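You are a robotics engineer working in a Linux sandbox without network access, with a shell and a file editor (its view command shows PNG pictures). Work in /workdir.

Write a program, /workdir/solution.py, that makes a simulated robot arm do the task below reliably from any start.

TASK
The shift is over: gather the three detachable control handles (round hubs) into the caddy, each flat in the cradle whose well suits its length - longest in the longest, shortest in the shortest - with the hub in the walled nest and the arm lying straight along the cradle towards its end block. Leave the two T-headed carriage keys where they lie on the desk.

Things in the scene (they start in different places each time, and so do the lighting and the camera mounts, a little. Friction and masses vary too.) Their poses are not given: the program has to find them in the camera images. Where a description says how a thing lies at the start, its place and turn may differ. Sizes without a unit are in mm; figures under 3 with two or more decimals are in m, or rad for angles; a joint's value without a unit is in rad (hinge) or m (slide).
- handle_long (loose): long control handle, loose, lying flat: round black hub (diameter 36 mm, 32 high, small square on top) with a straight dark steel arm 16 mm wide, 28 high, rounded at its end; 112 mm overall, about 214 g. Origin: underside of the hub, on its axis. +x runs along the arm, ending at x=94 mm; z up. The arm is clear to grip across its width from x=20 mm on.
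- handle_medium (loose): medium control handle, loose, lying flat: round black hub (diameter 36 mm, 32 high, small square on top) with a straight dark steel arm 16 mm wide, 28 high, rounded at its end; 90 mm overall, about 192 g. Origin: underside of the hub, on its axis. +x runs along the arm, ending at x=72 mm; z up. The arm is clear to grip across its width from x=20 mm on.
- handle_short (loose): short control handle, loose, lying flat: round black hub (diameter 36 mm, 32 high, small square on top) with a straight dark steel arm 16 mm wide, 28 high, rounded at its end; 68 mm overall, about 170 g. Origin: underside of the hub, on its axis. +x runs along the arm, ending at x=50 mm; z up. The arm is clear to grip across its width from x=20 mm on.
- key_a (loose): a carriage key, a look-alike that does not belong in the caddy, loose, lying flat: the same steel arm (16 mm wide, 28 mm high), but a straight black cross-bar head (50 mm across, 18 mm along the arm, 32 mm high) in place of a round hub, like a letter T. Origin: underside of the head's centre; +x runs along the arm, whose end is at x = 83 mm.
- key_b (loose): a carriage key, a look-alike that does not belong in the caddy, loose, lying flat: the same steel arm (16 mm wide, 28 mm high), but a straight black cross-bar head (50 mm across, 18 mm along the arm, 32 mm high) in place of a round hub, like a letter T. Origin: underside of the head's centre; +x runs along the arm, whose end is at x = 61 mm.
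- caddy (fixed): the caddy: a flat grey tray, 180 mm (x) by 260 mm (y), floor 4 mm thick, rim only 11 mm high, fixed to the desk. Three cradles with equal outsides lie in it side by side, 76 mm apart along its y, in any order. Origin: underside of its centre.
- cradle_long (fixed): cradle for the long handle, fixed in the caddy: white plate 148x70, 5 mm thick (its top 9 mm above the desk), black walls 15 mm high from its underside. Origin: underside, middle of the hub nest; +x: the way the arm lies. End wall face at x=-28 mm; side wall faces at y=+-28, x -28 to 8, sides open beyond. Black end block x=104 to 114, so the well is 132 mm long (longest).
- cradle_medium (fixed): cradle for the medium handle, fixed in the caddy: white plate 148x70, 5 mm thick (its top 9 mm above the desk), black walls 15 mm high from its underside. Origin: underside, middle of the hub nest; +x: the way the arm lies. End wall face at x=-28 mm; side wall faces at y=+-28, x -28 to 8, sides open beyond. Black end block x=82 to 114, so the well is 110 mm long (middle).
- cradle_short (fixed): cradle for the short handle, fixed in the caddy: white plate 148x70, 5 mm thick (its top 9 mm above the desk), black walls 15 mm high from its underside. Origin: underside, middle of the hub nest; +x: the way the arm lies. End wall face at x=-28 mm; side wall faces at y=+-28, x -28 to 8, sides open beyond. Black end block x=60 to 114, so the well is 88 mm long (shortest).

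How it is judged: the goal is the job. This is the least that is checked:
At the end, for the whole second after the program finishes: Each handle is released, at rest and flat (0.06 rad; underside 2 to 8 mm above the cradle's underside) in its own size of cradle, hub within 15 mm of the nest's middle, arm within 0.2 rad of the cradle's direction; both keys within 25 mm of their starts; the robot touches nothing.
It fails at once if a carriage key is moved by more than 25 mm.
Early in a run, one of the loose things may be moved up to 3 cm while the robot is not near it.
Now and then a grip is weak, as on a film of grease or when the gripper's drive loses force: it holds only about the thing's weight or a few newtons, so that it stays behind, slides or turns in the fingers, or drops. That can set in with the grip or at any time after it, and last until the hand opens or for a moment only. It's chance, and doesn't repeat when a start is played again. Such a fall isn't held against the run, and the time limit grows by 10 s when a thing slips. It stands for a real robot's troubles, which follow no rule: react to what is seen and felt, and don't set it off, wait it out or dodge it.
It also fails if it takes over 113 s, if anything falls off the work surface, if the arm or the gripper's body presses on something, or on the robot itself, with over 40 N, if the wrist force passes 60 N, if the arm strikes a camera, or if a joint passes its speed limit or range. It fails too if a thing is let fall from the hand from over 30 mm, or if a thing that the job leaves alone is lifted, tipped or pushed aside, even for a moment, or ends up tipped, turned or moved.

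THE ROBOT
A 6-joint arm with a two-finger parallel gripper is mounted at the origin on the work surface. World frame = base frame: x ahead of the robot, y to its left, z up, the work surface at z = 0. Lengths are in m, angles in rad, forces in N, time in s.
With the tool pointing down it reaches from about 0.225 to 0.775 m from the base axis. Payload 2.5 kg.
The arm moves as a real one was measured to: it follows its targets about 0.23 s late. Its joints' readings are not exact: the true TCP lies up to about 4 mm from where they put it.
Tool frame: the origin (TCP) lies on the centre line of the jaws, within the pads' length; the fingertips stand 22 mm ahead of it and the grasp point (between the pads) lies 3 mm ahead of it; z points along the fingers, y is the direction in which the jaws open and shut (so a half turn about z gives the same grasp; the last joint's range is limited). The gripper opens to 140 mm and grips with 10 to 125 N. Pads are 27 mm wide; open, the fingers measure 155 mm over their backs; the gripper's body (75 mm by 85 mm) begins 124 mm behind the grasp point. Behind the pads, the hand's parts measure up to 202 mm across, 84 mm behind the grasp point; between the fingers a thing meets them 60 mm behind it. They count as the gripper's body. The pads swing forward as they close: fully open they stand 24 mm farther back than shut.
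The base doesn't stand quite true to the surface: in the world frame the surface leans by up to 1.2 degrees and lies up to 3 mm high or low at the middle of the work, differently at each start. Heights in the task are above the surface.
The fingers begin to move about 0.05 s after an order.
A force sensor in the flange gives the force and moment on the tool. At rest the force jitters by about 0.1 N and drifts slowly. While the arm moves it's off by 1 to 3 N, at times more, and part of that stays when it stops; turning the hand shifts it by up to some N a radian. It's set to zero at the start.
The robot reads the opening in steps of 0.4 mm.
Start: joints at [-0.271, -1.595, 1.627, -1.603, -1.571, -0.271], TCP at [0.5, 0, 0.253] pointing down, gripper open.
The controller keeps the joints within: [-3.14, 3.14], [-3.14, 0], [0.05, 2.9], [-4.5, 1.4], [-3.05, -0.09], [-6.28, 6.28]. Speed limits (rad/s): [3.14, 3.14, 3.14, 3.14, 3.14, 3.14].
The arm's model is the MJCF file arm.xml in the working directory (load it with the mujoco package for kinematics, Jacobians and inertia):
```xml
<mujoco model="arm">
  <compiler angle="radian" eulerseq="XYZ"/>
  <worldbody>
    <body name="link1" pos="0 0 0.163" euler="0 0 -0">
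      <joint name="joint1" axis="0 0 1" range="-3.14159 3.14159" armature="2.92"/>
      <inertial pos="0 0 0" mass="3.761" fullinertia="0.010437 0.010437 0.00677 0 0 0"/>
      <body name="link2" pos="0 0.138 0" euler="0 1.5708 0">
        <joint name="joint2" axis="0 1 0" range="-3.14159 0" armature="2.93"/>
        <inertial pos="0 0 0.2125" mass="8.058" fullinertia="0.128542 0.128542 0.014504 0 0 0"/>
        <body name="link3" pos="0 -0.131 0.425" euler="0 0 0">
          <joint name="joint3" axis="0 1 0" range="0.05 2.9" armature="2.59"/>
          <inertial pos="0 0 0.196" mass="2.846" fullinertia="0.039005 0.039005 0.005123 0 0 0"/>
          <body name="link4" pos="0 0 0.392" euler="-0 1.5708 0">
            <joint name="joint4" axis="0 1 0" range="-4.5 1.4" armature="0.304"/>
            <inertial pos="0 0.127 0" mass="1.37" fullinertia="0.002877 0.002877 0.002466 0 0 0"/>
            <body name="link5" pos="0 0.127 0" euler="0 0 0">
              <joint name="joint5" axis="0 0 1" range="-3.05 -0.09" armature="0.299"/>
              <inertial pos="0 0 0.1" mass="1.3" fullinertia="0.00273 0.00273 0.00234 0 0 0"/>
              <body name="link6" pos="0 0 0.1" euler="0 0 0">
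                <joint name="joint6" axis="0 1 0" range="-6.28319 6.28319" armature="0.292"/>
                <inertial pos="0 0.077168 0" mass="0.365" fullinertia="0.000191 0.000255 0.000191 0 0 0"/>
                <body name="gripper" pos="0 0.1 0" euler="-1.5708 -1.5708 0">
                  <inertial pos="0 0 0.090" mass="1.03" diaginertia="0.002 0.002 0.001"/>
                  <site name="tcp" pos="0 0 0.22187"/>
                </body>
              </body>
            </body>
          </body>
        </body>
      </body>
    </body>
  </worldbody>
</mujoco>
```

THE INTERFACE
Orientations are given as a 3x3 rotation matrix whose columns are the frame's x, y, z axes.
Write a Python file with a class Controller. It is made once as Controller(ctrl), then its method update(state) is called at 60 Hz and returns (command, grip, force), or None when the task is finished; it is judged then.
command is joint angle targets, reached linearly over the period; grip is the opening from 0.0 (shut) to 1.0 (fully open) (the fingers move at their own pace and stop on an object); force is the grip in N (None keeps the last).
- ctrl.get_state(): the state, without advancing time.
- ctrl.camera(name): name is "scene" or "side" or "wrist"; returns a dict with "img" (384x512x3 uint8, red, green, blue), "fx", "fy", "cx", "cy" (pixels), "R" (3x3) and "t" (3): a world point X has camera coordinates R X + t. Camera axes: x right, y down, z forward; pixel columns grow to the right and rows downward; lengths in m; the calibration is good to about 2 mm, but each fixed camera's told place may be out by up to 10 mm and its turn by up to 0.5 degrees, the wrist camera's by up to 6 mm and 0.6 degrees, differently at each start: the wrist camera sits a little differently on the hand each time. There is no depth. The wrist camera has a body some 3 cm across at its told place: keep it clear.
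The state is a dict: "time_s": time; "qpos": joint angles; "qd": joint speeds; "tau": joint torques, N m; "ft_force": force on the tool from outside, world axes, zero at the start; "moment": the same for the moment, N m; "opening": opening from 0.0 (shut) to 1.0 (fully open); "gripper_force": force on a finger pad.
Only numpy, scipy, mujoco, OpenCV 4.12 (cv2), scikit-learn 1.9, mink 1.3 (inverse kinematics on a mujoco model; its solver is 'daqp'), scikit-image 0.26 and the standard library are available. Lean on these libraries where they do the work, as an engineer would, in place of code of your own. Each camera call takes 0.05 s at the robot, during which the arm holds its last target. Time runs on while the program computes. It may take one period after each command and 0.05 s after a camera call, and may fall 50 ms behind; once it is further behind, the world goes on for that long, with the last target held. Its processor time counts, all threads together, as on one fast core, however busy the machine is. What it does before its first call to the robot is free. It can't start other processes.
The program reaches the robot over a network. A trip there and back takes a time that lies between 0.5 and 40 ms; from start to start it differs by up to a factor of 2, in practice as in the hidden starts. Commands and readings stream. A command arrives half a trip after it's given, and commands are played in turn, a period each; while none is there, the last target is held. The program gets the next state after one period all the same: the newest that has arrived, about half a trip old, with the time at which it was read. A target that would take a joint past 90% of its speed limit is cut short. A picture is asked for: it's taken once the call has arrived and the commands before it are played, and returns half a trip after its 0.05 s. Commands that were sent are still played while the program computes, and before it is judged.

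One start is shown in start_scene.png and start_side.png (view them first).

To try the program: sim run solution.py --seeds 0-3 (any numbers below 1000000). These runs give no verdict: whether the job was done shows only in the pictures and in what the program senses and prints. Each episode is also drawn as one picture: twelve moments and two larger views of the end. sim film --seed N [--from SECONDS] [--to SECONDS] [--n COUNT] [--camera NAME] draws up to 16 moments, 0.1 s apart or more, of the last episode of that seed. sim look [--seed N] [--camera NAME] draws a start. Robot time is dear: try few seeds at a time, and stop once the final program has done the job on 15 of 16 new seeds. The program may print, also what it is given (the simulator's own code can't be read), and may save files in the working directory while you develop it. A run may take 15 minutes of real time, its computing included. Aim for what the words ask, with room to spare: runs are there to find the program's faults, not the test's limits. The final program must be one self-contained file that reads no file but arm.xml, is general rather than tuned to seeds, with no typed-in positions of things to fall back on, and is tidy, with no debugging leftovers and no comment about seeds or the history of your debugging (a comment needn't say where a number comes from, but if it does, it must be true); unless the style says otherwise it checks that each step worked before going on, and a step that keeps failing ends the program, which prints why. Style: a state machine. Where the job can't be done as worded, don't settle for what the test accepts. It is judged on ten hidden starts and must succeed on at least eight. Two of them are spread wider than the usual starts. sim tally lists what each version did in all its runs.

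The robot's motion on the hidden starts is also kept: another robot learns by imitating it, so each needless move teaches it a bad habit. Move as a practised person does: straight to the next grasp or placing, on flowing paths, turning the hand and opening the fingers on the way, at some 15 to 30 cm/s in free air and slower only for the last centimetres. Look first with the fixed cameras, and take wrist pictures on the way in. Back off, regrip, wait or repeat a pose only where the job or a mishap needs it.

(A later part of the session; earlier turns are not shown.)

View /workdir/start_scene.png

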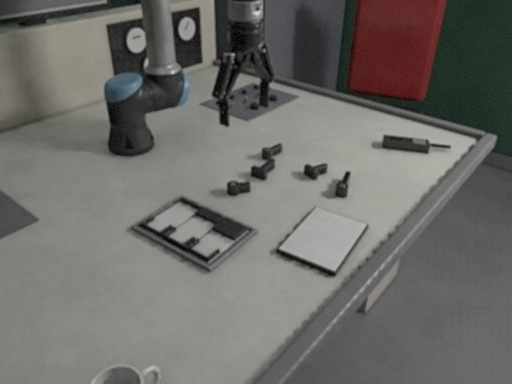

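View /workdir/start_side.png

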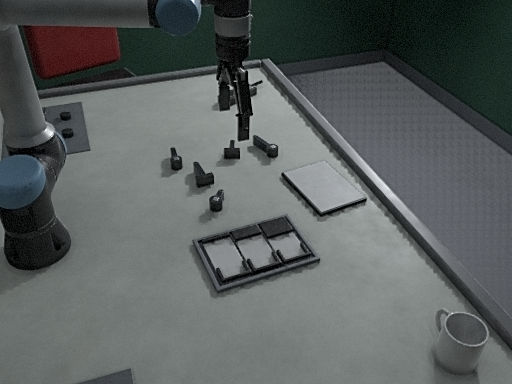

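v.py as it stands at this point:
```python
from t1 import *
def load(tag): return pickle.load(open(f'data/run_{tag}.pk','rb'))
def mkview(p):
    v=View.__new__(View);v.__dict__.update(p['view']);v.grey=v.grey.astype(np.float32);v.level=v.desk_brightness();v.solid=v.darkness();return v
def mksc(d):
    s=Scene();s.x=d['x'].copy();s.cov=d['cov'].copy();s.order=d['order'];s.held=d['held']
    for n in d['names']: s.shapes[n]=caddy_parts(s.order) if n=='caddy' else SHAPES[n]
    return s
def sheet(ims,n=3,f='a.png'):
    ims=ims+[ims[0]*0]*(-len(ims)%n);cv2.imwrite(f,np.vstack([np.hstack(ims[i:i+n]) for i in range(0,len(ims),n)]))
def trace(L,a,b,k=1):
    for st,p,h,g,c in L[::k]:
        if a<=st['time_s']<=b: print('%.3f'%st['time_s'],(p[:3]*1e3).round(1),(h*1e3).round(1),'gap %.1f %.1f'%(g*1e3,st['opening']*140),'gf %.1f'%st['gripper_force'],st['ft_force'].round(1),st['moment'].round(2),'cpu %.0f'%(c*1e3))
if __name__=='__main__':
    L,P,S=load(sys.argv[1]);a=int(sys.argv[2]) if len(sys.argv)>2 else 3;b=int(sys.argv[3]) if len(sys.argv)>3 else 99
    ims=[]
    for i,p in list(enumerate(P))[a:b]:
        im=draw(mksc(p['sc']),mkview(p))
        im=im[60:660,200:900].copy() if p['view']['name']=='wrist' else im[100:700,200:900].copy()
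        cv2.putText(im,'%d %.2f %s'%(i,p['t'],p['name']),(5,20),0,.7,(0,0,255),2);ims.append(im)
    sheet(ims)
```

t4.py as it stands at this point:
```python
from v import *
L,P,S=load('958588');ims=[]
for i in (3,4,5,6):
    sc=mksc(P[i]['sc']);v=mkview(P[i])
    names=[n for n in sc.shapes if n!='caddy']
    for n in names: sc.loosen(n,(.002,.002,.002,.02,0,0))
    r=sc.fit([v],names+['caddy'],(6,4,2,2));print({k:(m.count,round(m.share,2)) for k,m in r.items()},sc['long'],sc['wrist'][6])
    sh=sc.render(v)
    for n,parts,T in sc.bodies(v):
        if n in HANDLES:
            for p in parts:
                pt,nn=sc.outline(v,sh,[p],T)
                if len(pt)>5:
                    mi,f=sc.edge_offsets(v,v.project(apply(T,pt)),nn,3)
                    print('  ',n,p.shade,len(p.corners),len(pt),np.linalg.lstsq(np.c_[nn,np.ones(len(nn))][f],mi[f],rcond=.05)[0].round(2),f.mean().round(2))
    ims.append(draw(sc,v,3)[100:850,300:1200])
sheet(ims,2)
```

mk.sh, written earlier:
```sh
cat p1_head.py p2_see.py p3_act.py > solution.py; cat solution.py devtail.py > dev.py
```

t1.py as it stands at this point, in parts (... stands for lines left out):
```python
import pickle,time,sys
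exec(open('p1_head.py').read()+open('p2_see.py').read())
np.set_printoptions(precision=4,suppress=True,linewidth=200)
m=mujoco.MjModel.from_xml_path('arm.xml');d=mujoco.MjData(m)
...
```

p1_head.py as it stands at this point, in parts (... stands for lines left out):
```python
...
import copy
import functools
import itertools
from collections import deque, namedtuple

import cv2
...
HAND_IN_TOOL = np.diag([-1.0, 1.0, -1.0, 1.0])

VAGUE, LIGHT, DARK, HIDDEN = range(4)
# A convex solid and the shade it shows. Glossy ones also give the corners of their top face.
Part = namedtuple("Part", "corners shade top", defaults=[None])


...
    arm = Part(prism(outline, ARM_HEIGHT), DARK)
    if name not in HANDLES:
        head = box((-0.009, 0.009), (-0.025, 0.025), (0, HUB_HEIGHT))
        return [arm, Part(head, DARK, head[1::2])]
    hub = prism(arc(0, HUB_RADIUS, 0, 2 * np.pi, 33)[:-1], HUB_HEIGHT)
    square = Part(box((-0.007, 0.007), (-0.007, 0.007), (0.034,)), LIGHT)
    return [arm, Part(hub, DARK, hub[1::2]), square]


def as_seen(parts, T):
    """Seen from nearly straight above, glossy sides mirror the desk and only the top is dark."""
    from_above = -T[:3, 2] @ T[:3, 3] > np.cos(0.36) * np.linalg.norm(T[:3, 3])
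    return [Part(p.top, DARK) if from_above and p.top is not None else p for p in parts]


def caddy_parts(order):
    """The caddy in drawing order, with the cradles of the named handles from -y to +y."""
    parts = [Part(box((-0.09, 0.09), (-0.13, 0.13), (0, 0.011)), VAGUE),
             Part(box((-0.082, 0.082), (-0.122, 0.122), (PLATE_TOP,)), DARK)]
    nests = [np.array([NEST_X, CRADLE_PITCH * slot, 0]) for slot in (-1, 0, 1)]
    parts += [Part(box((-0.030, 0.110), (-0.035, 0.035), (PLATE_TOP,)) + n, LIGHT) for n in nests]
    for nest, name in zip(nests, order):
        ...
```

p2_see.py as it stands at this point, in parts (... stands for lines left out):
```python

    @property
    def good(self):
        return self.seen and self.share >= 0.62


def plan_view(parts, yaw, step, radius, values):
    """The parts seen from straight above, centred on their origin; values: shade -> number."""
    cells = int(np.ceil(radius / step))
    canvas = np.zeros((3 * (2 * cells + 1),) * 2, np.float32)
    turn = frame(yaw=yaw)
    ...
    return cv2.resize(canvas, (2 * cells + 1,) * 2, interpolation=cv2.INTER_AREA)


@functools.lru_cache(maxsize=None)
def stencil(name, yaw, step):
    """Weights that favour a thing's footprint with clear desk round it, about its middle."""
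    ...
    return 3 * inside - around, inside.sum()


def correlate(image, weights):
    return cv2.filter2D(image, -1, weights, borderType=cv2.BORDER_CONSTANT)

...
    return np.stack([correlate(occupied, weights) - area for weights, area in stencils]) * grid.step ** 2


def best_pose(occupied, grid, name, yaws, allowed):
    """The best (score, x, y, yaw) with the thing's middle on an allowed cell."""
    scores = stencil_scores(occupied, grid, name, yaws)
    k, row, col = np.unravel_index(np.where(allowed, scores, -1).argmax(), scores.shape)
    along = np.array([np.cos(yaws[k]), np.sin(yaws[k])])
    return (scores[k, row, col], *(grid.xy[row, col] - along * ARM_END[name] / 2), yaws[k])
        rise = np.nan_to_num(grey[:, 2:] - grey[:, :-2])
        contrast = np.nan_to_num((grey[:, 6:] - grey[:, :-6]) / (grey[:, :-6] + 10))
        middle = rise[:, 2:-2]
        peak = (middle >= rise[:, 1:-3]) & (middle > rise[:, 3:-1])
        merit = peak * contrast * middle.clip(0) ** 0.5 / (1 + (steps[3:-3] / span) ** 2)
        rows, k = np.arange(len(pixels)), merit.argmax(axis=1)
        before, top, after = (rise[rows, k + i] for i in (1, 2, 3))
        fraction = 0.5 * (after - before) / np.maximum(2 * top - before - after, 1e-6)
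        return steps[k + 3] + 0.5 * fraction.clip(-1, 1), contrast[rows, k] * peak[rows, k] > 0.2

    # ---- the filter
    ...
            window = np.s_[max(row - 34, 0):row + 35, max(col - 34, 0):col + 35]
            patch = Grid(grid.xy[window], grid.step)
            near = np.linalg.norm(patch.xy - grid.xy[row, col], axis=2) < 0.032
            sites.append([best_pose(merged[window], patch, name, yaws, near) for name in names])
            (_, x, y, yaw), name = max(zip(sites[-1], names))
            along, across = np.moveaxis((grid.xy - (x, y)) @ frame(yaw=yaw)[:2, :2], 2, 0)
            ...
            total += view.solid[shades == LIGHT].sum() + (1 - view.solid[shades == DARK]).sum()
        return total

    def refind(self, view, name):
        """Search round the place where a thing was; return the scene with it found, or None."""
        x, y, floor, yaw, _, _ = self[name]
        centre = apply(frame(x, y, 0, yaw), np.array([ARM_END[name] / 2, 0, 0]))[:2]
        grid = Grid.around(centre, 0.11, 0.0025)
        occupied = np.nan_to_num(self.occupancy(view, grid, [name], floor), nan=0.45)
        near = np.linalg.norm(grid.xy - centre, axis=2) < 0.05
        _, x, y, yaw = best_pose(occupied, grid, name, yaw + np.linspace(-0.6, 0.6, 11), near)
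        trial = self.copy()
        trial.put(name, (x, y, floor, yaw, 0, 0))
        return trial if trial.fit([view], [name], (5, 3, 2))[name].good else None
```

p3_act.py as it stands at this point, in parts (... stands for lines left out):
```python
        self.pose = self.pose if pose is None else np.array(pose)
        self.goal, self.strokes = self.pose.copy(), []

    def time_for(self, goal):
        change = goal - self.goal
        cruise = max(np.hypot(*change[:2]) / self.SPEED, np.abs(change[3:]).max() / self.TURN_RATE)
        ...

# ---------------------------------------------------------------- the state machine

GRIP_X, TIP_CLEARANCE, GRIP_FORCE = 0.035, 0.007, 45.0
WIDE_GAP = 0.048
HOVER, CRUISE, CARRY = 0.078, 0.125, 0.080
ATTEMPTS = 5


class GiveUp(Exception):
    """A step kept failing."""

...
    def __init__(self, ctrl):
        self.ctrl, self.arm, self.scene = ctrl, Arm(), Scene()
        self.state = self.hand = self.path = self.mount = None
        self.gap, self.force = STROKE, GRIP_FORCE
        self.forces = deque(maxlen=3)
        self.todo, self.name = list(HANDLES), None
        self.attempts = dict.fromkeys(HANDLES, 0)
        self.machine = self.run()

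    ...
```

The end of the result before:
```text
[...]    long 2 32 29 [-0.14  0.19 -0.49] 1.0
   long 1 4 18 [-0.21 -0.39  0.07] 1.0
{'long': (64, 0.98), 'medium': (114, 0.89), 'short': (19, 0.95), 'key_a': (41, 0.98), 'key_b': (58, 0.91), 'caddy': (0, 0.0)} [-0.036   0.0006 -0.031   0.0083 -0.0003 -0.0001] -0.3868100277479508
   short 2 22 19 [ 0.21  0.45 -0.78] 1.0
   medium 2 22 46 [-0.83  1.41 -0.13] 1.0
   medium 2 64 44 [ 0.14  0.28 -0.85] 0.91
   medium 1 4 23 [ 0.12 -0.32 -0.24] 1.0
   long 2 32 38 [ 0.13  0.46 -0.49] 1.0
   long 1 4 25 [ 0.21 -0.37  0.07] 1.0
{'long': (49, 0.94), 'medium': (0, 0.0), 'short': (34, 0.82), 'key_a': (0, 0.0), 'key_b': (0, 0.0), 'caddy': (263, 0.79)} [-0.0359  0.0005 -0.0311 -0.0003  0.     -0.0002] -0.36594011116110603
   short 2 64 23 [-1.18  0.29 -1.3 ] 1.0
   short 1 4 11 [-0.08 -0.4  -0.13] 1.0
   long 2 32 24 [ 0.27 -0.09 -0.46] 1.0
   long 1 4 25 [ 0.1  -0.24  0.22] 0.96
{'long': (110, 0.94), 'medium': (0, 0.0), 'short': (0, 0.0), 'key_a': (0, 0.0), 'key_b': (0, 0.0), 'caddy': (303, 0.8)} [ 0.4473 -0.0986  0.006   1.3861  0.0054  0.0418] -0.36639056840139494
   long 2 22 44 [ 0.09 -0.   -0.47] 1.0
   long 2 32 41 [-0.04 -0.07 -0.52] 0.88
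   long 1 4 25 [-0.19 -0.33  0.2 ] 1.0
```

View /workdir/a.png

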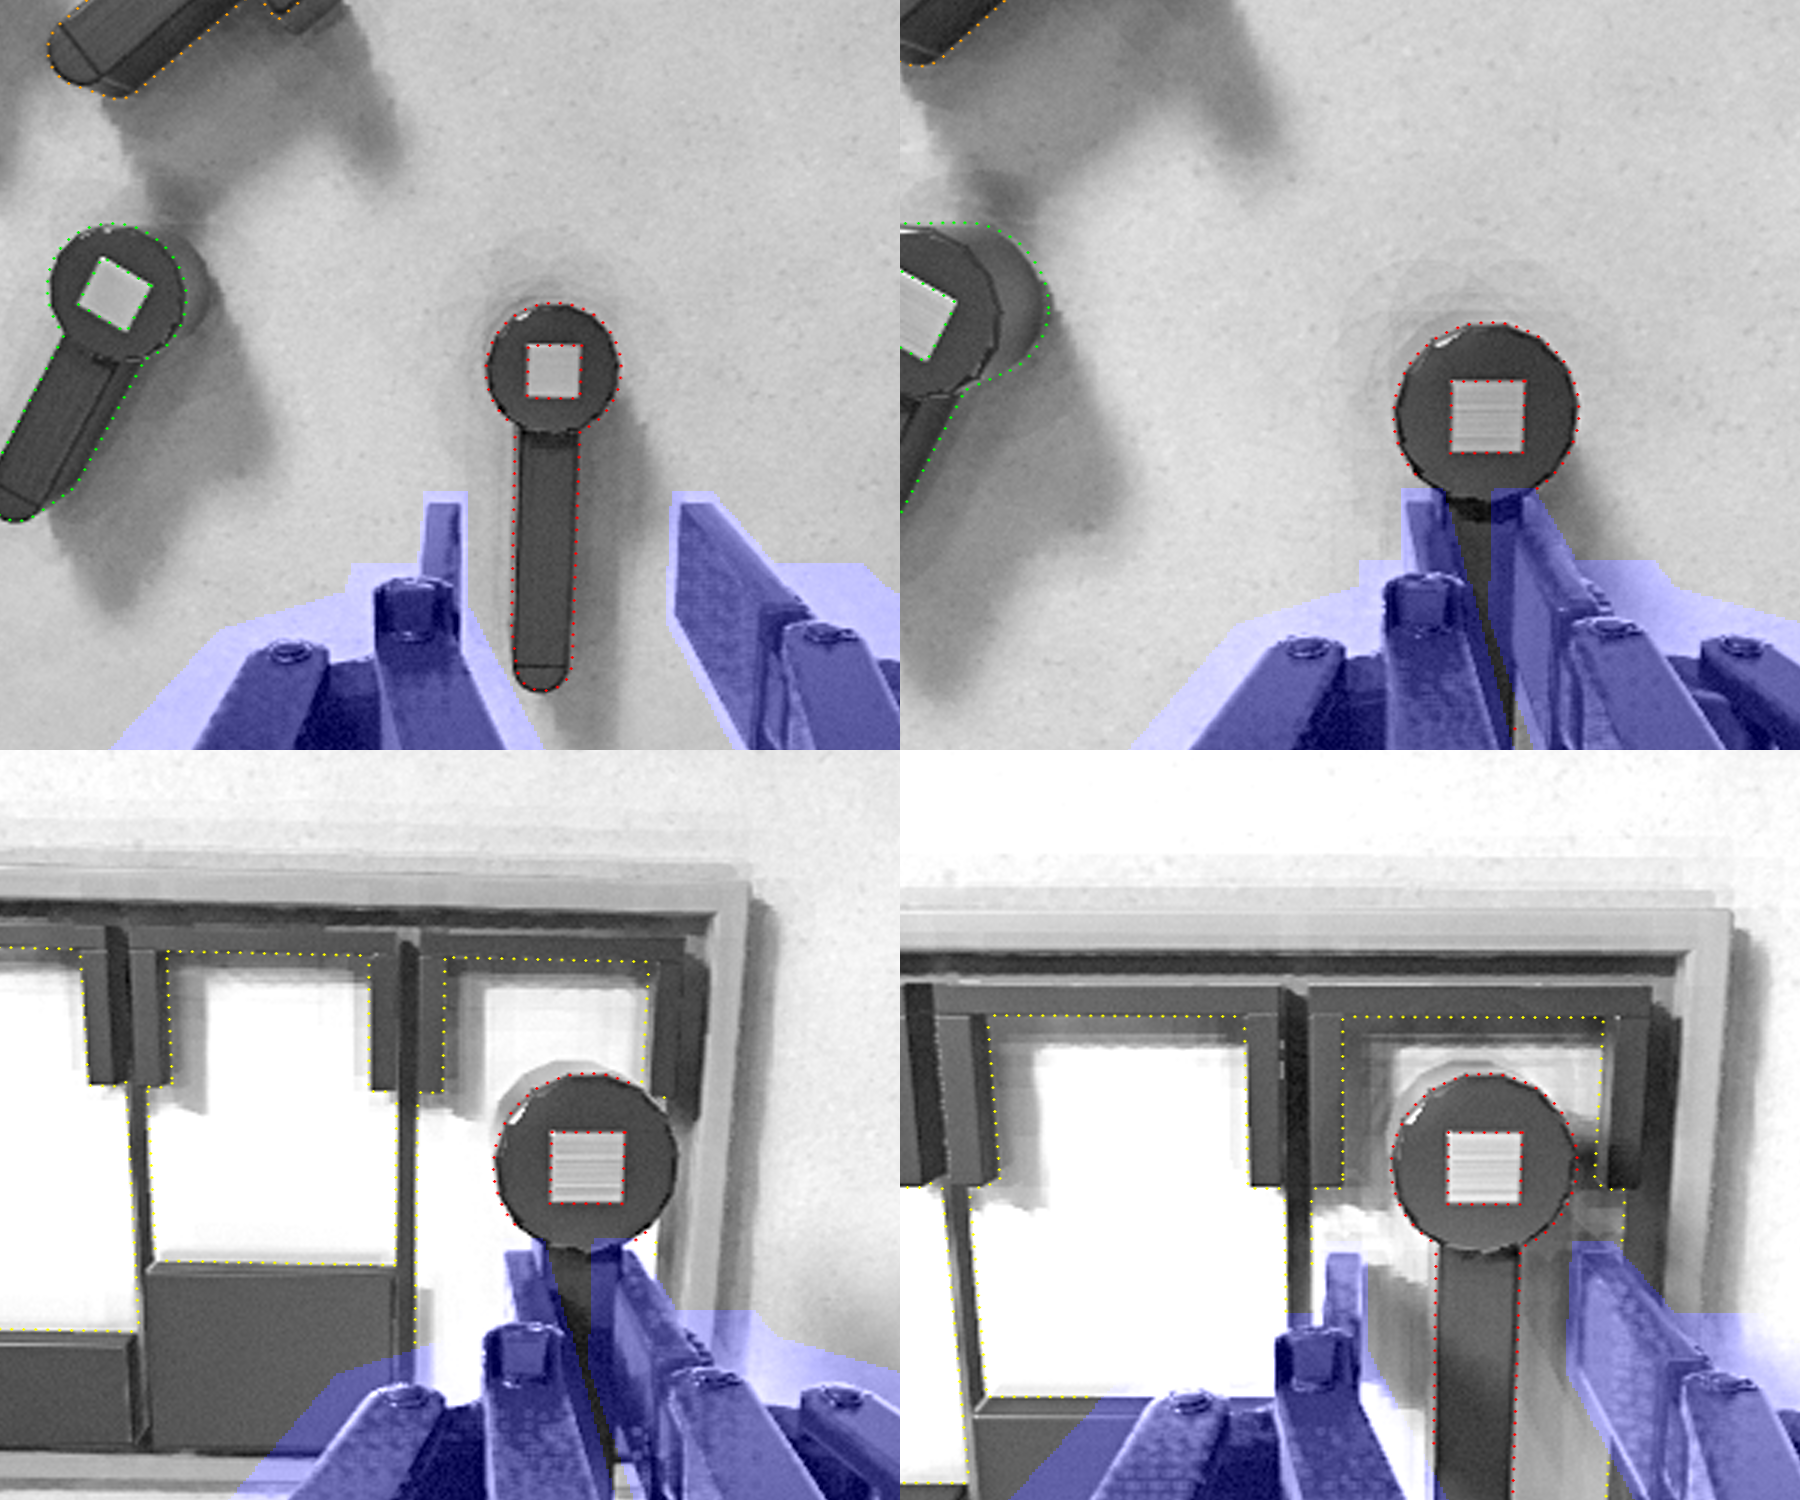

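```bash
cd /workdir; python - <<'E'
s=open('p1_head.py').read()
s=s.replace("box((-0.007, 0.007), (-0.007, 0.007), (0.034,))","box((-0.0067, 0.0067), (-0.0067, 0.0067), (0.034,))")
s=s.replace('''# A convex solid and the shade it shows. Glossy ones also give the corners of their top face.
Part = namedtuple("Part", "corners shade top", defaults=[None])''','''# A convex solid and the shade it shows. A glossy one lists bottom and top corners by turns.
Part = namedtuple("Part", "corners shade glossy", defaults=[False])''')
s=s.replace("Part(head, DARK, head[1::2])","Part(head, DARK, glossy=True)").replace("Part(hub, DARK, hub[1::2])","Part(hub, DARK, glossy=True)")
a=s.index("def as_seen");b=s.index("def caddy_parts")
s=s[:a]+'''def as_seen(parts, T):
    """What shows of the parts from the origin.

    Light parts are top faces. Glossy sides seen at a grazing angle mirror the desk.
    """
    facing = -T[:3, 2] @ T[:3, 3] / np.linalg.norm(T[:3, 3])
    return [Part(p.corners[int(facing > 0)::2], DARK) if p.glossy and abs(facing) > 0.935 else p
            for p in parts if p.shade != LIGHT or facing > 0.25]


'''+s[b:]
open('p1_head.py','w').write(s)

s=open('p2_see.py').read()
a=s.index("    def refind(")
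s=s[:a]+'''    def refind(self, view, name):
        """Seek a thing's top face near where it was; return a scene with it there, and the match."""
        x, y, floor, yaw, pitch, roll = self[name]
        centre = apply(frame(x, y, 0, yaw), np.array([ARM_END[name] / 2, 0, 0]))[:2]
        grid = Grid.around(centre, 0.11, 0.002)
        tone = np.log(view.grey.clip(0.25 * view.level, view.level) / view.level)
        tone[self.render(view, [name]) != LIGHT] = np.nan
        tone = sample(tone, self.pixels(view, grid, floor + 0.030), np.nan)
        known = np.isfinite(tone).astype(np.float32)
        tone = np.nan_to_num(tone)
        blurred = [cv2.GaussianBlur(m, (0, 0), 2) for m in (tone, known)]
        relief = known * (blurred[0] / (blurred[1] + 1e-6) - tone)
        turns = np.round(yaw / 0.1 + np.arange(-6, 7)) * 0.1
        scores = np.stack([correlate(relief, top_face(name, turn, grid.step)) for turn in turns])
        _, x, y, yaw = peak(scores, grid, name, turns, np.linalg.norm(grid.xy - centre, axis=2) < 0.05)
        trial = self.copy()
        trial.put(name, (x, y, floor, yaw, pitch, roll))
        return trial, trial.fit([view], [name], (6, 4, 2, 2))[name]

    def find_fallen(self, views, name, near):
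        """Seek a handle that may lie any way up, on the desk or the caddy; return as refind."""
        grid = Grid.around(near, 0.3, 0.003)
        in_caddy = (np.abs((grid.xy - self["caddy"][:2]) @ frame(yaw=self["caddy"][3])[:2, :2])
                    < CADDY_HALF).all(axis=2)
        maps = [self.occupancy(view, grid, [name], PLATE_TOP * in_caddy[..., None]) for view in views]
        occupied = np.nan_to_num(np.fmin.reduce(maps), nan=0.45)
        yaws = np.radians(range(0, 360, 10))
        scores = stencil_scores(occupied, grid, name, yaws)
        trials = []
        for _ in range(6):
            _, x, y, yaw = peak(scores, grid, name, yaws, True)
            middle = apply(frame(x, y, 0, yaw), np.array([ARM_END[name] / 2, 0, 0]))[:2]
            close = np.linalg.norm(grid.xy - middle, axis=2) < 0.016
            scores[(np.abs(wrap(yaws - yaw)) < 0.4)[:, None, None] & close] = -1
            floors = (PLATE_TOP, WALL_TOP) if in_caddy[close].any() else (0.0,)
            for floor, (height, pitch, roll) in itertools.product(floors, resting_ways(name)):
                trial = self.copy()
                lying = frame(x, y, floor + height, yaw, pitch, roll) @ frame(z=-HUB_HEIGHT / 2)
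                trial.put(name, pose_of(lying), self.FALLEN)
                trials.append((trial, trial.fit(views[-1:], [name], (8, 5, 3, 2))[name]))
        trials = sorted(trials, key=lambda t: t[1].merit)[-5:]
        trials = [(trial, trial.fit(views, [name], (4, 3, 2, 2))[name]) for trial, _ in trials]
        self.dbgf=trials
        return max(trials, key=lambda t: t[1].merit)

    def check_grip(self, view, thorough):
        """Fit the held handle, which may have turned about the jaws' axis; return as refind."""
        held, trials = frame(*self[self.held]), []
        guesses = itertools.product(np.arange(0, -1.9, -0.15), (0, -0.008)) if thorough else [(None, 0)]
        for pitch, slide in guesses:
            trial = self.copy()
            if pitch is not None:
                turn = frame(z=PIVOT + slide, pitch=pitch - self[self.held][4]) @ frame(z=-PIVOT)
                x, _, z = (turn @ held)[:3, 3]
                trial[self.held][:] = x, 0, z, 0, pitch, 0
            x, _, z, _, _, _ = trial[self.held]
            about_pivot = 0.08 * np.array([z - PIVOT, 0, -x, 0, 1, 0])
            trial.loosen(self.held, (0.001, 0.0003, 0.002, 0, 0, 0) if pitch is None else (0.004, 0, 0.004, 0, 0, 0))
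            trial.cov[self.at[self.held], self.at[self.held]] += np.outer(about_pivot, about_pivot)
            trials.append((trial, trial.fit([view], [self.held], (5, 3, 2))[self.held]))
        return max(trials, key=lambda t: t[1].merit)

    def heights(self, place, half_size, without):
        """A map, in 1 mm cells about a place on the desk, of the height of what is there."""
        cells = round(half_size * 1000)
        canvas = np.zeros((2 * cells + 1,) * 2, np.float32)
        solids = [apply(np.linalg.inv(place) @ frame(*self[name]), part.corners)
                  for name, parts in self.shapes.items() if name != without for part in parts]
        for corners in sorted(solids, key=lambda c: c[:, 2].max()):
            fill(canvas, corners[:, 1::-1] * 1000 + cells, corners[:, 2].max())
        return canvas

'''
s=s.replace('''def best_pose(occupied, grid, name, yaws, allowed):
    """The best (score, x, y, yaw) with the thing's middle on an allowed cell."""
    scores = stencil_scores(occupied, grid, name, yaws)
''','''def peak(scores, grid, name, yaws, allowed):
    """The best (score, x, y, yaw) with the thing's middle on an allowed cell."""
''')
s=s.replace("sites.append([best_pose(merged[window], patch, name, yaws, near) for name in names])","sites.append([peak(stencil_scores(merged[window], patch, name, yaws), patch, name, yaws, near)\n                          for name in names])")
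a=s.index("@functools.lru_cache");b=s.index("def correlate")
s=s[:a]+'''def top_face(name, yaw, step, square=0.0):
    """A thing from above, about the middle of its arm: 1 where it is dark."""
    parts = [Part(p.corners - (ARM_END[name] / 2, 0, 0), p.shade) for p in SHAPES[name]]
    return plan_view(parts, yaw, step, ARM_END[name] / 2 + 0.032, {DARK: 1.0, LIGHT: square})


@functools.lru_cache(maxsize=None)
def stencil(name, yaw, step):
    """Weights that favour a thing's footprint with clear desk round it, and its area."""
    inside = top_face(name, yaw, step, square=1.0)
    size = 2 * round(0.009 / step) + 1
    around = cv2.dilate(inside, cv2.getStructuringElement(cv2.MORPH_ELLIPSE, (size, size)))
    return 3 * inside - around, inside.sum()


'''+s[b:]
s=s.replace("        peak = (middle","        crest = (middle").replace("merit = peak * contrast","merit = crest * contrast").replace("* peak[rows, k]","* crest[rows, k]")
s=s.replace('''        return self.seen and self.share >= 0.62
''','''        return self.seen and self.share >= 0.62

    @property
    def merit(self):
        return self.count * (2 * self.share - 1)
''')
s=s.replace("    WOBBLE = ","    FALLEN = (0.02, 0.02, 0.006, 0.3, 0.15, 0.15)\n    WOBBLE = ")
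open('p2_see.py','w').write(s)
s=open('p1_head.py').read()
s=s.replace("REACH = ","CADDY_HALF = np.array([0.09, 0.13])\nPIVOT = -0.012  # height in the hand frame of the middle of the pads' hold on an arm\nREACH = ")
s=s.replace('''def as_seen''','''def resting_ways(name):
    """(height of the hub's middle, pitch, roll) of a handle upright, on a side and upside down."""
    sag = np.arcsin((HUB_RADIUS - ARM_WIDTH / 2) / (ARM_END[name] - ARM_WIDTH / 2))
    return [(HUB_HEIGHT / 2, 0, 0), (HUB_RADIUS, sag, np.pi / 2), (HUB_RADIUS, sag, -np.pi / 2),
            (HUB_HEIGHT / 2 + 0.001, sag / 2, np.pi)]


def as_seen''')
open('p1_head.py','w').write(s)

s=open('p3_act.py').read()
a=s.index("GRIP_X, TIP_CLEARANCE");b=s.index("class GiveUp")
s=s[:a]+'''GRIP_X, TIP_CLEARANCE = 0.035, 0.007  # along the arm, and above its underside
FIRM, GENTLE, LOOSE = 45.0, 18.0, 10.0  # grip forces
GAPS = (0.048, 0.042, 0.036, 0.031, 0.027)
HOVER = 0.042  # height above a goal from which the hand comes straight down
CRUISE, CARRY, LOOKOUT = 0.120, 0.105, 0.200  # heights of the TCP above the desk
ATTEMPTS = 6
UP = np.eye(6)[Z]


'''+s[b:]
s=s.replace("STROKE, GRIP_FORCE","STROKE, FIRM").replace("self.attempts = dict.fromkeys(HANDLES, 0)","self.failures = Counter()\n        self.source = self.last_seen = None")
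a=s.index("    def fly(")
s=s[:a]+'''    def fail(self, what):
        """Note a mishap, and give up if the same handle has had too many."""
        self.say(what)
        self.failures[self.name] += 1
        if self.failures[self.name] >= ATTEMPTS:
            raise GiveUp(f"{ATTEMPTS} mishaps in a row, the last: {what}")

    def fly(self, goal, cruise):
        """Start an arc: up to the cruising height, across, and down to the goal."""
        across, delay = self.path.time_for(goal), 0.0
        top = self.at_height(self.path.goal, cruise)
        top[Z] = max(top[Z], goal[Z])
        if top[Z] > self.path.goal[Z] + 0.001:
            rise = max(0.75, (top[Z] - self.path.goal[Z]) / 0.25 + 0.4)
            delay = 0.35 * rise
            self.path.add([Z], top, rise)
        self.path.add(ACROSS, goal, across, delay)
        down = max(0.8, (self.path.goal[Z] - goal[Z]) / 0.2 + 0.55)
        self.path.add([Z], goal, down, max(delay + across + 0.4 - down, 2 * delay))

    def arrive(self):
        while self.path.left() > 0:
            yield
        for _ in range(40):
            if np.linalg.norm(self.hand[:3, 3] - self.path.goal[:3]) < 0.001:
                break
            yield

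    def grasp_plan(self):
        """The hand's pose and gap that clear all round the handle's arm, or None."""
        x, y, _, yaw, pitch, _ = self.scene[self.name]
        handle, level = frame(*self.scene[self.name]), frame(x, y, 0, yaw)
        heights, middle = self.scene.heights(level, 0.12, self.name), 120
        plans = []
        for along, gap, margin in itertools.product(
                np.arange(GRIP_X, ARM_END[self.name] - 0.008, 0.006), GAPS, (5, 2)):
            axis = apply(np.linalg.inv(level) @ handle, np.array([along, 0, ARM_HEIGHT / 2]))
            row, column = (middle + np.round(axis[:2] * 1000)).astype(int)
            long, wide = round(500 * PAD_WIDTH) + margin, round(500 * gap + 1000 * PAD_THICKNESS) + margin
            below = heights[row - long:row + long + 1, column - wide:column + wide + 1].max()
            raised = max(below + 0.004 - (axis[2] - ARM_HEIGHT / 2 + TIP_CLEARANCE), 0)
            if raised < 0.011:
                cost = 4 * raised + (along - GRIP_X) + (GAPS[0] - gap) + 0.03 * (margin < 5)
                plans.append((cost, gap, axis, raised))
        if not plans:
            return None
        _, gap, axis, raised = min(plans, key=lambda plan: plan[0])
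        pitch = pitch if abs(pitch) > 0.06 else 0.0
        above = TIP_SHUT + TIP_CLEARANCE + raised - ARM_HEIGHT / 2
        return self.hand_pose(level @ frame(*axis, 0, pitch) @ frame(z=above)), gap

    def place_pose(self, place):
        """The hand's pose that lays the held handle flat at a place on the desk."""
        return self.hand_pose(place @ np.linalg.inv(frame(*self.scene[self.name])))

    def lying(self):
        return [name for name in THINGS if name not in HANDLES or name in self.todo]

    def track(self, view):
        """Bring the loose things up to date; return those round the hand that are not found."""
        def refit(names):
            trial = self.scene.copy()
            for name in names:
                trial.loosen(name, (0.002, 0.002, 0.0003, 0.02, 0, 0))
            return trial, trial.fit([view], names, (6, 4, 2, 2))

        trial, matches = refit(self.lying())
        if any(match.seen and not match.good for match in matches.values()):
            yield
            trial, _ = refit([name for name, match in matches.items() if match.good])
        self.scene, missing = trial, []
        print({k:(m.count,round(m.share,2)) for k,m in matches.items()})
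        for name, match in matches.items():
            close = np.linalg.norm(self.scene.world(name)[:2, 3] - view.hand[:2, 3]) < 0.14
            if match.share < 0.8 and close or match.seen and not match.good:
                yield
                trial, again = self.scene.refind(view, name)
                print('refind',name,again,((trial[name]-self.scene[name])*1e3).round(1))
                if again.good and again.merit > match.merit + 8:
                    self.scene = trial
                elif close and not match.good and (match.seen or name == self.name):
                    missing.append(name)
        return missing

    def grip_holds(self, view):
        """Whether a picture shows the handle still nearly as it was gripped."""
        trial, match = self.scene.check_grip(view, thorough=False)
        print('grip',match,(trial[self.name]*1e3).round(1))
        if not match.good or abs(trial[self.name][4]) > 0.12:
            return False
        self.scene = trial
        return True

    def let_go(self, gap):
        lying = pose_of(np.linalg.inv(self.scene.desk()) @ self.hand @ frame(*self.scene[self.name]))
        self.scene.held = None
        self.scene.put(self.name, lying, (0.004, 0.004, 0.003, 0.03, 0.04, 0.02))
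        self.gap = gap
        for _ in range(60):
            yield
            if self.opening > gap - 0.004:
                return
        raise GiveUp("the gripper does not open")

    # ---- states

    def survey(self):
        """Find everything with all three cameras."""
        views = [self.look(camera) for camera in ("side", "scene", "wrist")]
        self.scene = Scene()
        self.scene.find_pads(views[2])
        self.scene.find_caddy(views[:2])
        self.scene.find_things(views, THINGS)
        matches = self.scene.fit(views, THINGS + ("caddy",), (2, 2))
        print({k:(m.count,round(m.share,2)) for k,m in matches.items()},self.scene['wrist'].round(4),self.scene['desk'].round(4))
        unsure = [name for name, match in matches.items() if match.share < 0.5]
        if not unsure:
            return self.choose
        self.fail(f"cannot make out {', '.join(unsure)}")
        yield from self.wait(0.3)
        return self.survey

    def choose(self):
        """Take the handles in the order that makes the shortest way."""
        def way(order):
            stops = [self.path.goal[:2]]
            for name in order:
                stops += [self.scene[name][:2], self.scene.nest(name)[:2, 3]]
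            return np.linalg.norm(np.diff(stops, axis=0), axis=1).sum()

        if not self.todo:
            return self.finish
        for self.name, *_ in sorted(itertools.permutations(self.todo), key=way):
            if self.grasp_plan():
                return self.approach
        self.fail("no room for the fingers beside the handle")
        yield
        return self.search

    def approach(self):
        """Fly to above the handle and look at it on the way down."""
        goal, self.gap = self.grasp_plan()
        self.fly(goal + HOVER * UP, CRUISE)
        while self.path.left(ACROSS) > 0 or abs(self.hand[2, 3] - goal[Z] - HOVER - 0.01) > 0.026:
            yield
        missing = yield from self.track(self.look("wrist"))
        if missing or not self.grasp_plan():
            self.fail(f"not where expected: {', '.join(missing)}" if missing else "no room to grip")
            return self.search
        return self.descend

    def descend(self):
        goal, self.gap = self.grasp_plan()
        change = goal - self.path.goal
        print("corr", (change * 1e3).round(1),self.gap)
        self.path.add(ACROSS, goal, self.path.time_for(goal))
        small = np.hypot(*change[:2]) < 0.004 and abs(change[YAW]) < 0.1
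        self.path.add([Z], goal, 0.7, 0.0 if small else max(self.path.left(ACROSS) - 0.15, 0))
        rest = self.push
        while self.hand[2, 3] > goal[Z] + 0.003:
            if self.push - rest > 8:
                self.path.stop(pose_of(self.hand) + 0.003 * UP)
                self.fail("the fingers met something")
                return self.search
            yield
        return self.grasp

    def grasp(self):
        self.gap, self.force = 0.0, FIRM
        readings = deque([STROKE], maxlen=4)
        for _ in range(60):
            yield
            readings.append(self.opening)
            if self.opening < 0.024 and np.ptp(readings) < 0.001 or self.state["gripper_force"] > 0.8 * FIRM:
                break
        self.last_seen = self.scene[self.name][:2].copy()
        if abs(self.opening - ARM_WIDTH) > 0.005:
            self.fail(f"the fingers closed to {self.opening * 1000:.0f} mm, not on the arm")
            self.gap = GAPS[1]
            yield from self.wait(0.3)
            return self.search
        self.source = self.scene[self.name].copy()
        x, _, z, _, pitch, _ = pose_of(np.linalg.inv(self.hand) @ self.scene.world(self.name))
        self.scene.held = self.name
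        self.scene.put(self.name, (x, 0, z, 0, pitch, 0), (0.001, 0.0005, 0.001, 0.005, 0.005, 0.005))
        return self.carry

    def carry(self):
        """Lift and fly to above the cradle, watching the grip."""
        nest, start = self.scene.nest(self.name), self.hand[2, 3]
        self.fly(self.place_pose(nest) + HOVER * UP, CARRY)
        lifted = False
        while self.path.left(ACROSS) > 0:
            yield
            if self.opening < ARM_WIDTH / 2:
                return self.slipped
            if not lifted and self.hand[2, 3] > start + 0.008:
                lifted = True
                if not self.grip_holds(self.look("wrist")):
                    return self.slipped
        view = self.look("wrist")
        if not self.grip_holds(view):
            return self.slipped
        trial = self.scene.copy()
        trial.loosen("caddy", (0.001, 0.001, 0.0005, 0.003, 0, 0))
        m=trial.fit([view], ["caddy"])["caddy"]
        if m.good:
            self.scene = trial
        print("corr", m,((self.place_pose(self.scene.nest(self.name)) - self.path.goal) * 1e3).round(1))
        return self.lower

    def lower(self):
        """Come down into the cradle, slowly at last, until the plate is felt."""
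        goal = self.place_pose(self.scene.nest(self.name))
        self.path.add(ACROSS, goal, self.path.time_for(goal))
        self.path.add([Z], goal + 0.0015 * UP, 0.7)
        self.path.add([Z], goal - 0.005 * UP, 1.2, 0.45)
        rest = deque(maxlen=12)
        while self.hand[2, 3] > goal[Z] - 0.0045:
            if self.opening < ARM_WIDTH / 2:
                return self.slipped
            if self.hand[2, 3] < goal[Z] + 0.025:
                self.force = GENTLE
            rest.append(self.push)
            if self.push - rest[0] > 3.0:
                break
            yield
        print("touch %.1f"%((self.hand[2, 3] - goal[Z])*1e3))
        if self.hand[2, 3] > goal[Z] + 0.006:
            self.path.stop(pose_of(self.hand) + 0.004 * UP)
            return self.slipped
        self.path.stop(np.r_[self.path.goal[:2], self.hand[2, 3] + 0.0003, self.path.goal[3:]])
        return self.release

    def release(self):
        """Open the fingers and see whether the handle sits in its cradle."""
        yield from self.let_go(GAPS[1])
        self.last_seen = self.scene[self.name][:2].copy()
        match = self.scene.fit([self.look("wrist")], [self.name, "caddy"], (6, 4, 2, 2))[self.name]
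        if match.good and self.seated(self.name):
            self.todo.remove(self.name)
            return self.choose
        self.fail("the handle does not seem to sit in its cradle")
        return self.search

    def seated(self, name):
        x, y, z, yaw, pitch, roll = pose_of(np.linalg.inv(self.scene.nest(name)) @ frame(*self.scene[name]))
        print('seated',name,(np.array([x,y,z,yaw,pitch,roll])*1e3).round(1))
        return np.hypot(x, y) < 0.009 and abs(yaw) < 0.1 and abs(z) < 0.005 and abs(pitch) < 0.08 and abs(roll) < 0.2

    def slipped(self):
        """Come to a stop and see whether and how the handle is still held."""
        self.fail("the handle slipped")
        self.path.brake()
        self.last_seen = self.hand[:2, 3].copy()
        yield from self.arrive()
        if self.opening > ARM_WIDTH / 2:
            trial, match = self.scene.check_grip(self.look("wrist"), thorough=True)
            print('thorough',match,(trial[self.name]*1e3).round(1))
            yield
            if self.opening > ARM_WIDTH / 2:
                self.scene = trial if match.good else self.scene
                return self.lay_down
        self.scene.held = None
        del self.scene.shapes[self.name]
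        return self.search

    def lay_down(self):
        """Stand the hub on the desk where it came from and swing the arm down about it."""
        spot = frame(*self.source[:2], 0, self.source[3])
        held = self.scene[self.name].copy()
        pivot = apply(np.linalg.inv(frame(*held)), np.array([0, 0, PIVOT]))

        def hand_at(pitch):
            handle = spot @ frame(-HUB_RADIUS, pitch=pitch) @ frame(HUB_RADIUS)
            return self.hand_pose(frame(*apply(handle, pivot) - (0, 0, PIVOT), self.source[3]))

        pitch = min(held[4], 0.0)
        self.fly(hand_at(pitch) + 0.03 * UP, CARRY if np.hypot(*(hand_at(pitch)-self.path.goal)[:2]) > 0.03 else 0)
        while self.path.left(ACROSS) > 0:
            yield
        self.force = LOOSE
        self.path.add([Z], hand_at(pitch) - 0.001 * UP, 1.0)
        for k, step in enumerate(np.linspace(pitch, 0, 2 + int(-pitch / 0.15))[1:]):
            self.path.add(slice(None), hand_at(step) - 0.001 * UP, 0.4, 0.9 + 0.16 * k)
        while self.path.left() > 0 and self.opening > ARM_WIDTH / 2:
            yield
        if self.opening < ARM_WIDTH / 2:
            return self.slipped
        yield from self.arrive()
        self.scene.put(self.name, pose_of(np.linalg.inv(self.hand) @ self.scene.desk() @ spot))
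        yield from self.let_go(GAPS[2])
        self.last_seen = self.source[:2]
        return self.search

    def search(self):
        """Rise to see round the place of a mishap, and find the handle again."""
        near = self.scene[self.name][:2].copy() if self.last_seen is None else self.last_seen
        self.last_seen = None
        lookout = self.at_height(np.r_[near, 0, self.path.goal[YAW], 0, 0], LOOKOUT)
        lookout[:2] += 0.05 * np.array([np.cos(lookout[YAW]), np.sin(lookout[YAW])])
        self.fly(lookout, CRUISE)
        while self.height() < 0.08:
            yield
        self.gap = STROKE
        yield from self.arrive()
        views = [self.look(camera) for camera in ("side", "scene", "wrist")]
        trial, match = self.scene.find_fallen(views, self.name, near)
        print('fallen',[(m.count,round(m.share,2),(t[self.name]*1e3).round()) for t,m in self.scene.dbgf])
        if not match.good:
            self.fail("cannot find the handle")
            return self.search
        self.scene = trial
        if self.seated(self.name):
            self.todo.remove(self.name)
        elif abs(wrap(self.scene[self.name][5])) > 0.6:
            raise GiveUp("the handle lies overturned")
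        return self.choose

    def finish(self):
        self.path.add([Z], self.at_height(self.path.goal, CRUISE), 0.8)
        yield from self.wait(1.0)
'''
s=s.replace('''    def time_for(''','''    def brake(self):
        """Drop the strokes and run out smoothly from the present speed."""
        before = self.pose
        speed = (self.advance() - before) / PERIOD
        self.stop()
        self.goal = self.pose + 0.1 * speed
        self.strokes = [(0.2 * speed, self.clock - 0.2, 0.4)]

    def time_for(''')
open('p3_act.py','w').write(s)
s=open('p1_head.py').read().replace("import deque,","import Counter, deque,");open('p1_head.py','w').write(s)
E
cat > t4.py <<'E'
from v import *
L,P,S=load('958588');ims=[]
sc=mksc(P[7]['sc']);v=mkview(P[7])
t=time.process_time();tr,m=sc.refind(v,'medium');print(m,tr['medium']-sc['medium'],time.process_time()-t)
rng=np.random.default_rng(0)
for i,ns in((3,('long','medium','key_b')),(7,('short','key_b'))):
  v=mkview(P[i])
  for n in ns:
    sc=mksc(P[i]['sc']) if i==3 else tr.copy(); sc.fit([v],THINGS,(6,4,2,2));out=[]
    for k in range(12):
        s=sc.copy();a=rng.uniform(0,7);s[n][:4]+=(.03*np.cos(a),.03*np.sin(a),0,rng.uniform(-.3,.3));t2,m=s.refind(v,n);out.append((round(m.share,2),round(float(np.hypot(*(t2[n]-sc[n])[:2]))*1e3)))
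    print(n,out)
E
python t4.py; sh mk.sh; sim run dev.py --seeds 12-13
```

```text
Match(count=60, share=0.9833333333333333) [ 0.0202  0.0088 -0.      0.0155 -0.      0.0001] 0.03089982999999985
long [(0.94, 0), (0.95, 0), (0.94, 0), (0.96, 0), (0.94, 0), (0.94, 0), (0.94, 0), (0.95, 0), (0.94, 0), (0.94, 0), (0.94, 0), (0.95, 0)]
medium [(0.98, 0), (0.98, 0), (0.99, 0), (0.99, 0), (1.0, 0), (0.98, 0), (0.98, 0), (0.98, 0), (0.98, 0), (0.99, 0), (0.98, 0), (0.99, 0)]
key_b [(0.25, 9), (0.28, 7), (0.3, 6), (0.25, 9), (0.22, 9), (0.25, 9), (0.24, 9), (0.27, 9), (0.24, 9), (0.27, 9), (0.24, 9), (0.23, 9)]
short [(0.7, 0), (0.88, 0), (0.87, 0), (0.88, 0), (0.88, 0), (0.88, 0), (0.7, 0), (0.88, 0), (0.88, 0), (0.87, 0), (0.89, 0), (0.87, 0)]
key_b [(0.82, 0), (0.82, 0), (0.82, 0), (0.79, 0), (0.81, 0), (0.82, 0), (0.81, 0), (0.79, 0), (0.82, 0), (0.74, 0), (0.79, 0), (0.81, 0)]
seed 12: ran (24.3 s, 1.39 s of it while the program computed)
  peaks (forces smoothed over 0.04 s; joint_speed as a share of its limit): {'wrist_N': 14.85, 'joint_speed': 0.62}
  printed:
      0.00 s  survey
    {'long': (149, 0.93), 'medium': (131, 0.92), 'short': (127, 0.94), 'key_a': (79, 0.89), 'key_b': (123, 0.89), 'caddy': (502, 0.94)} [ 0.0008  0.0003 -0.0054  0.0015 -0.0055 -0.0004 -0.2885] [-0.0003 -0.0131 -0.0107]
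      0.00 s  choose
      0.00 s  approach
    {'long': (95, 0.92), 'medium': (86, 0.98), 'short': (35, 0.97), 'key_a': (72, 0.79), 'key_b': (57, 0.95)}
      3.34 s  descend
    corr [  0.5  -0.4 -41.5   8.1  -0.7  -1.9] 0.048
      4.33 s  grasp
      4.58 s  carry
    grip Match(count=62, share=0.9516129032258065) [-33.7   0.4 -31.5   0.4 -34.6  -1.2]
    grip Match(count=48, share=0.9583333333333334) [-33.8   0.5 -32.2   0.5 -24.2  -1.2]
    corr Match(count=267, share=0.7790262172284644) [  0.7  -0.  -39.8  -1.   24.6   0. ]
      6.47 s  lower
    touch -1.4
      7.86 s  release
    seated long [-1.1  1.1 -3.4  7.2 14.9 30.1]
      8.06 s  choose
      8.06 s  approach
    {'medium': (84, 0.11), 'short': (81, 0.86), 'key_a': (0, 0.0), 'key_b': (82, 0.74)}
    refind medium Match(count=61, share=0.9508196721311475) [20.7  9.1 -0.1 12.1 -0.   0. ]
    refind key_a Match(count=36, share=0.0) [ -66.5    6.4    0.  -500.4    0.     0. ]
    refind key_b Match(count=82, share=0.7439024390243902) [-0.2  0.1 -0.   1.7  0.1 -0.1]
     10.38 s  descend
    corr [ 20.3   9.3 -41.9  12.2   0.3   0.2] 0.048
     11.55 s  grasp
     11.80 s  carry
    grip Match(count=60, share=0.9833333333333333) [-34.2   0.4 -31.8  -0.  -14.9  -1.1]
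    grip Match(count=48, share=0.9583333333333334) [-33.7   0.4 -32.4  -0.  -28.2  -1. ]
    corr Match(count=265, share=0.6943396226415094) [  0.2  -0.3 -40.    0.1  28.7   0.9]
     13.82 s  lower
    touch -2.2
     15.28 s  release
    seated medium [-0.8  0.6 -3.7 11.8  5.6 23.6]
     15.48 s  choose
     15.48 s  approach
    {'short': (71, 0.87), 'key_a': (0, 0.0), 'key_b': (66, 0.86)}
     17.32 s  descend
    corr [ -0.5  -0.2 -42.1  12.9   0.3   0. ] 0.048
     18.32 s  grasp
     18.57 s  carry
    grip Match(count=62, share=0.9838709677419355) [-33.7   0.3 -31.2   0.2 -39.7  -0.9]
    grip Match(count=61, share=0.9344262295081968) [-33.6   0.3 -31.9   0.2 -39.7  -1. ]
    corr Match(count=255, share=0.7686274509803922) [  0.4  -0.2 -41.   -1.1  39.1   1.1]
     20.29 s  lower
    touch -1.4
     21.67 s  release
    seated short [-0.6  0.1 -2.8 13.1 -5.9  5.8]
     21.87 s  choose
     21.87 s  finish
    log 804639
seed 13: ran (27.17 s, 1.48 s of it while the program computed)
  peaks (forces smoothed over 0.04 s; joint_speed as a share of its limit): {'wrist_N': 12.63, 'joint_speed': 0.62}
  printed:
      0.00 s  survey
    {'long': (64, 0.97), 'medium': (132, 0.97), 'short': (111, 0.95), 'key_a': (136, 0.93), 'key_b': (74, 0.99), 'caddy': (484, 0.95)} [ 0.0037  0.0026 -0.0052  0.0015 -0.0016  0.0009 -0.2055] [-0.0014  0.0073  0.0031]
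      0.00 s  choose
      0.00 s  approach
    {'long': (0, 0.0), 'medium': (37, 0.89), 'short': (71, 0.89), 'key_a': (87, 0.78), 'key_b': (81, 0.81)}
    refind long Match(count=43, share=0.0) [ -2.2 -35.7   0.  462.    0.    0. ]
    refind key_a Match(count=86, share=0.7906976744186046) [-0.1 -0.   0.  -0.9 -0.2  0.2]
      3.70 s  descend
    corr [ -2.    2.3 -41.5   8.   -1.2   0.4] 0.048
      4.63 s  grasp
      4.87 s  carry
    grip Match(count=60, share=1.0) [-33.8   0.3 -32.7   0.  -38.8  -0.9]
    grip Match(count=53, share=1.0) [-33.4   0.5 -33.8   0.  -45.5  -1. ]
    corr Match(count=264, share=0.9015151515151515) [  0.2   1.1 -38.5   2.4  45.    1.7]
      7.38 s  lower
    touch -2.2
      8.82 s  release
    seated short [  0.3  -0.2  -3.    5.7 -13.5   2.4]
      9.02 s  choose
      9.02 s  approach
    {'long': (0, 0.0), 'medium': (81, 0.86), 'key_a': (36, 0.75), 'key_b': (74, 0.76)}
    refind key_a Match(count=36, share=0.7777777777777778) [-0.   0.  -0.  -2.2 -0.1  0. ]
     11.22 s  descend
    corr [ -0.3   0.3 -42.2   2.8  -0.1   0.5] 0.048
     12.12 s  grasp
     12.35 s  carry
    grip Match(count=60, share=1.0) [-34.3   0.4 -31.8  -0.1 -10.3  -1.4]
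    grip Match(count=49, share=1.0) [-32.8   0.6 -35.3  -0.4 -69.4  -1.5]
    corr Match(count=246, share=0.8414634146341463) [  0.8   0.  -38.1   1.8  69.1   1.7]
     14.30 s  lower
    touch -2.4
     15.75 s  release
    seated medium [ 0.2 -0.2 -3.2  5.7 -2.8  0.6]
     15.95 s  choose
     15.95 s  approach
    {'long': (90, 0.88), 'key_a': (40, 0.75), 'key_b': (27, 1.0)}
     18.91 s  descend
    corr [ -1.3  -0.6 -42.   13.1  -0.1  -0.1] 0.048
     19.88 s  grasp
     20.11 s  carry
    grip Match(count=59, share=1.0) [-34.6   0.5 -31.1   0.1  -8.5  -1.3]
    grip Match(count=50, share=1.0) [-34.9   0.5 -31.3   0.    2.3  -1.1]
    corr Match(count=247, share=0.8987854251012146) [  0.6  -0.4 -40.    0.6  -1.7   1.1]
     22.99 s  lower
    touch -3.4
     24.56 s  release
    seated long [-0.   0.  -3.5 10.8 -2.   5.1]
     24.76 s  choose
     24.76 s  finish
    log 352527
seed 12 drawn, picture: /workdir/pics/film_20_12.png
seed 13 drawn, picture: /workdir/pics/film_20_13.png
2 run
```

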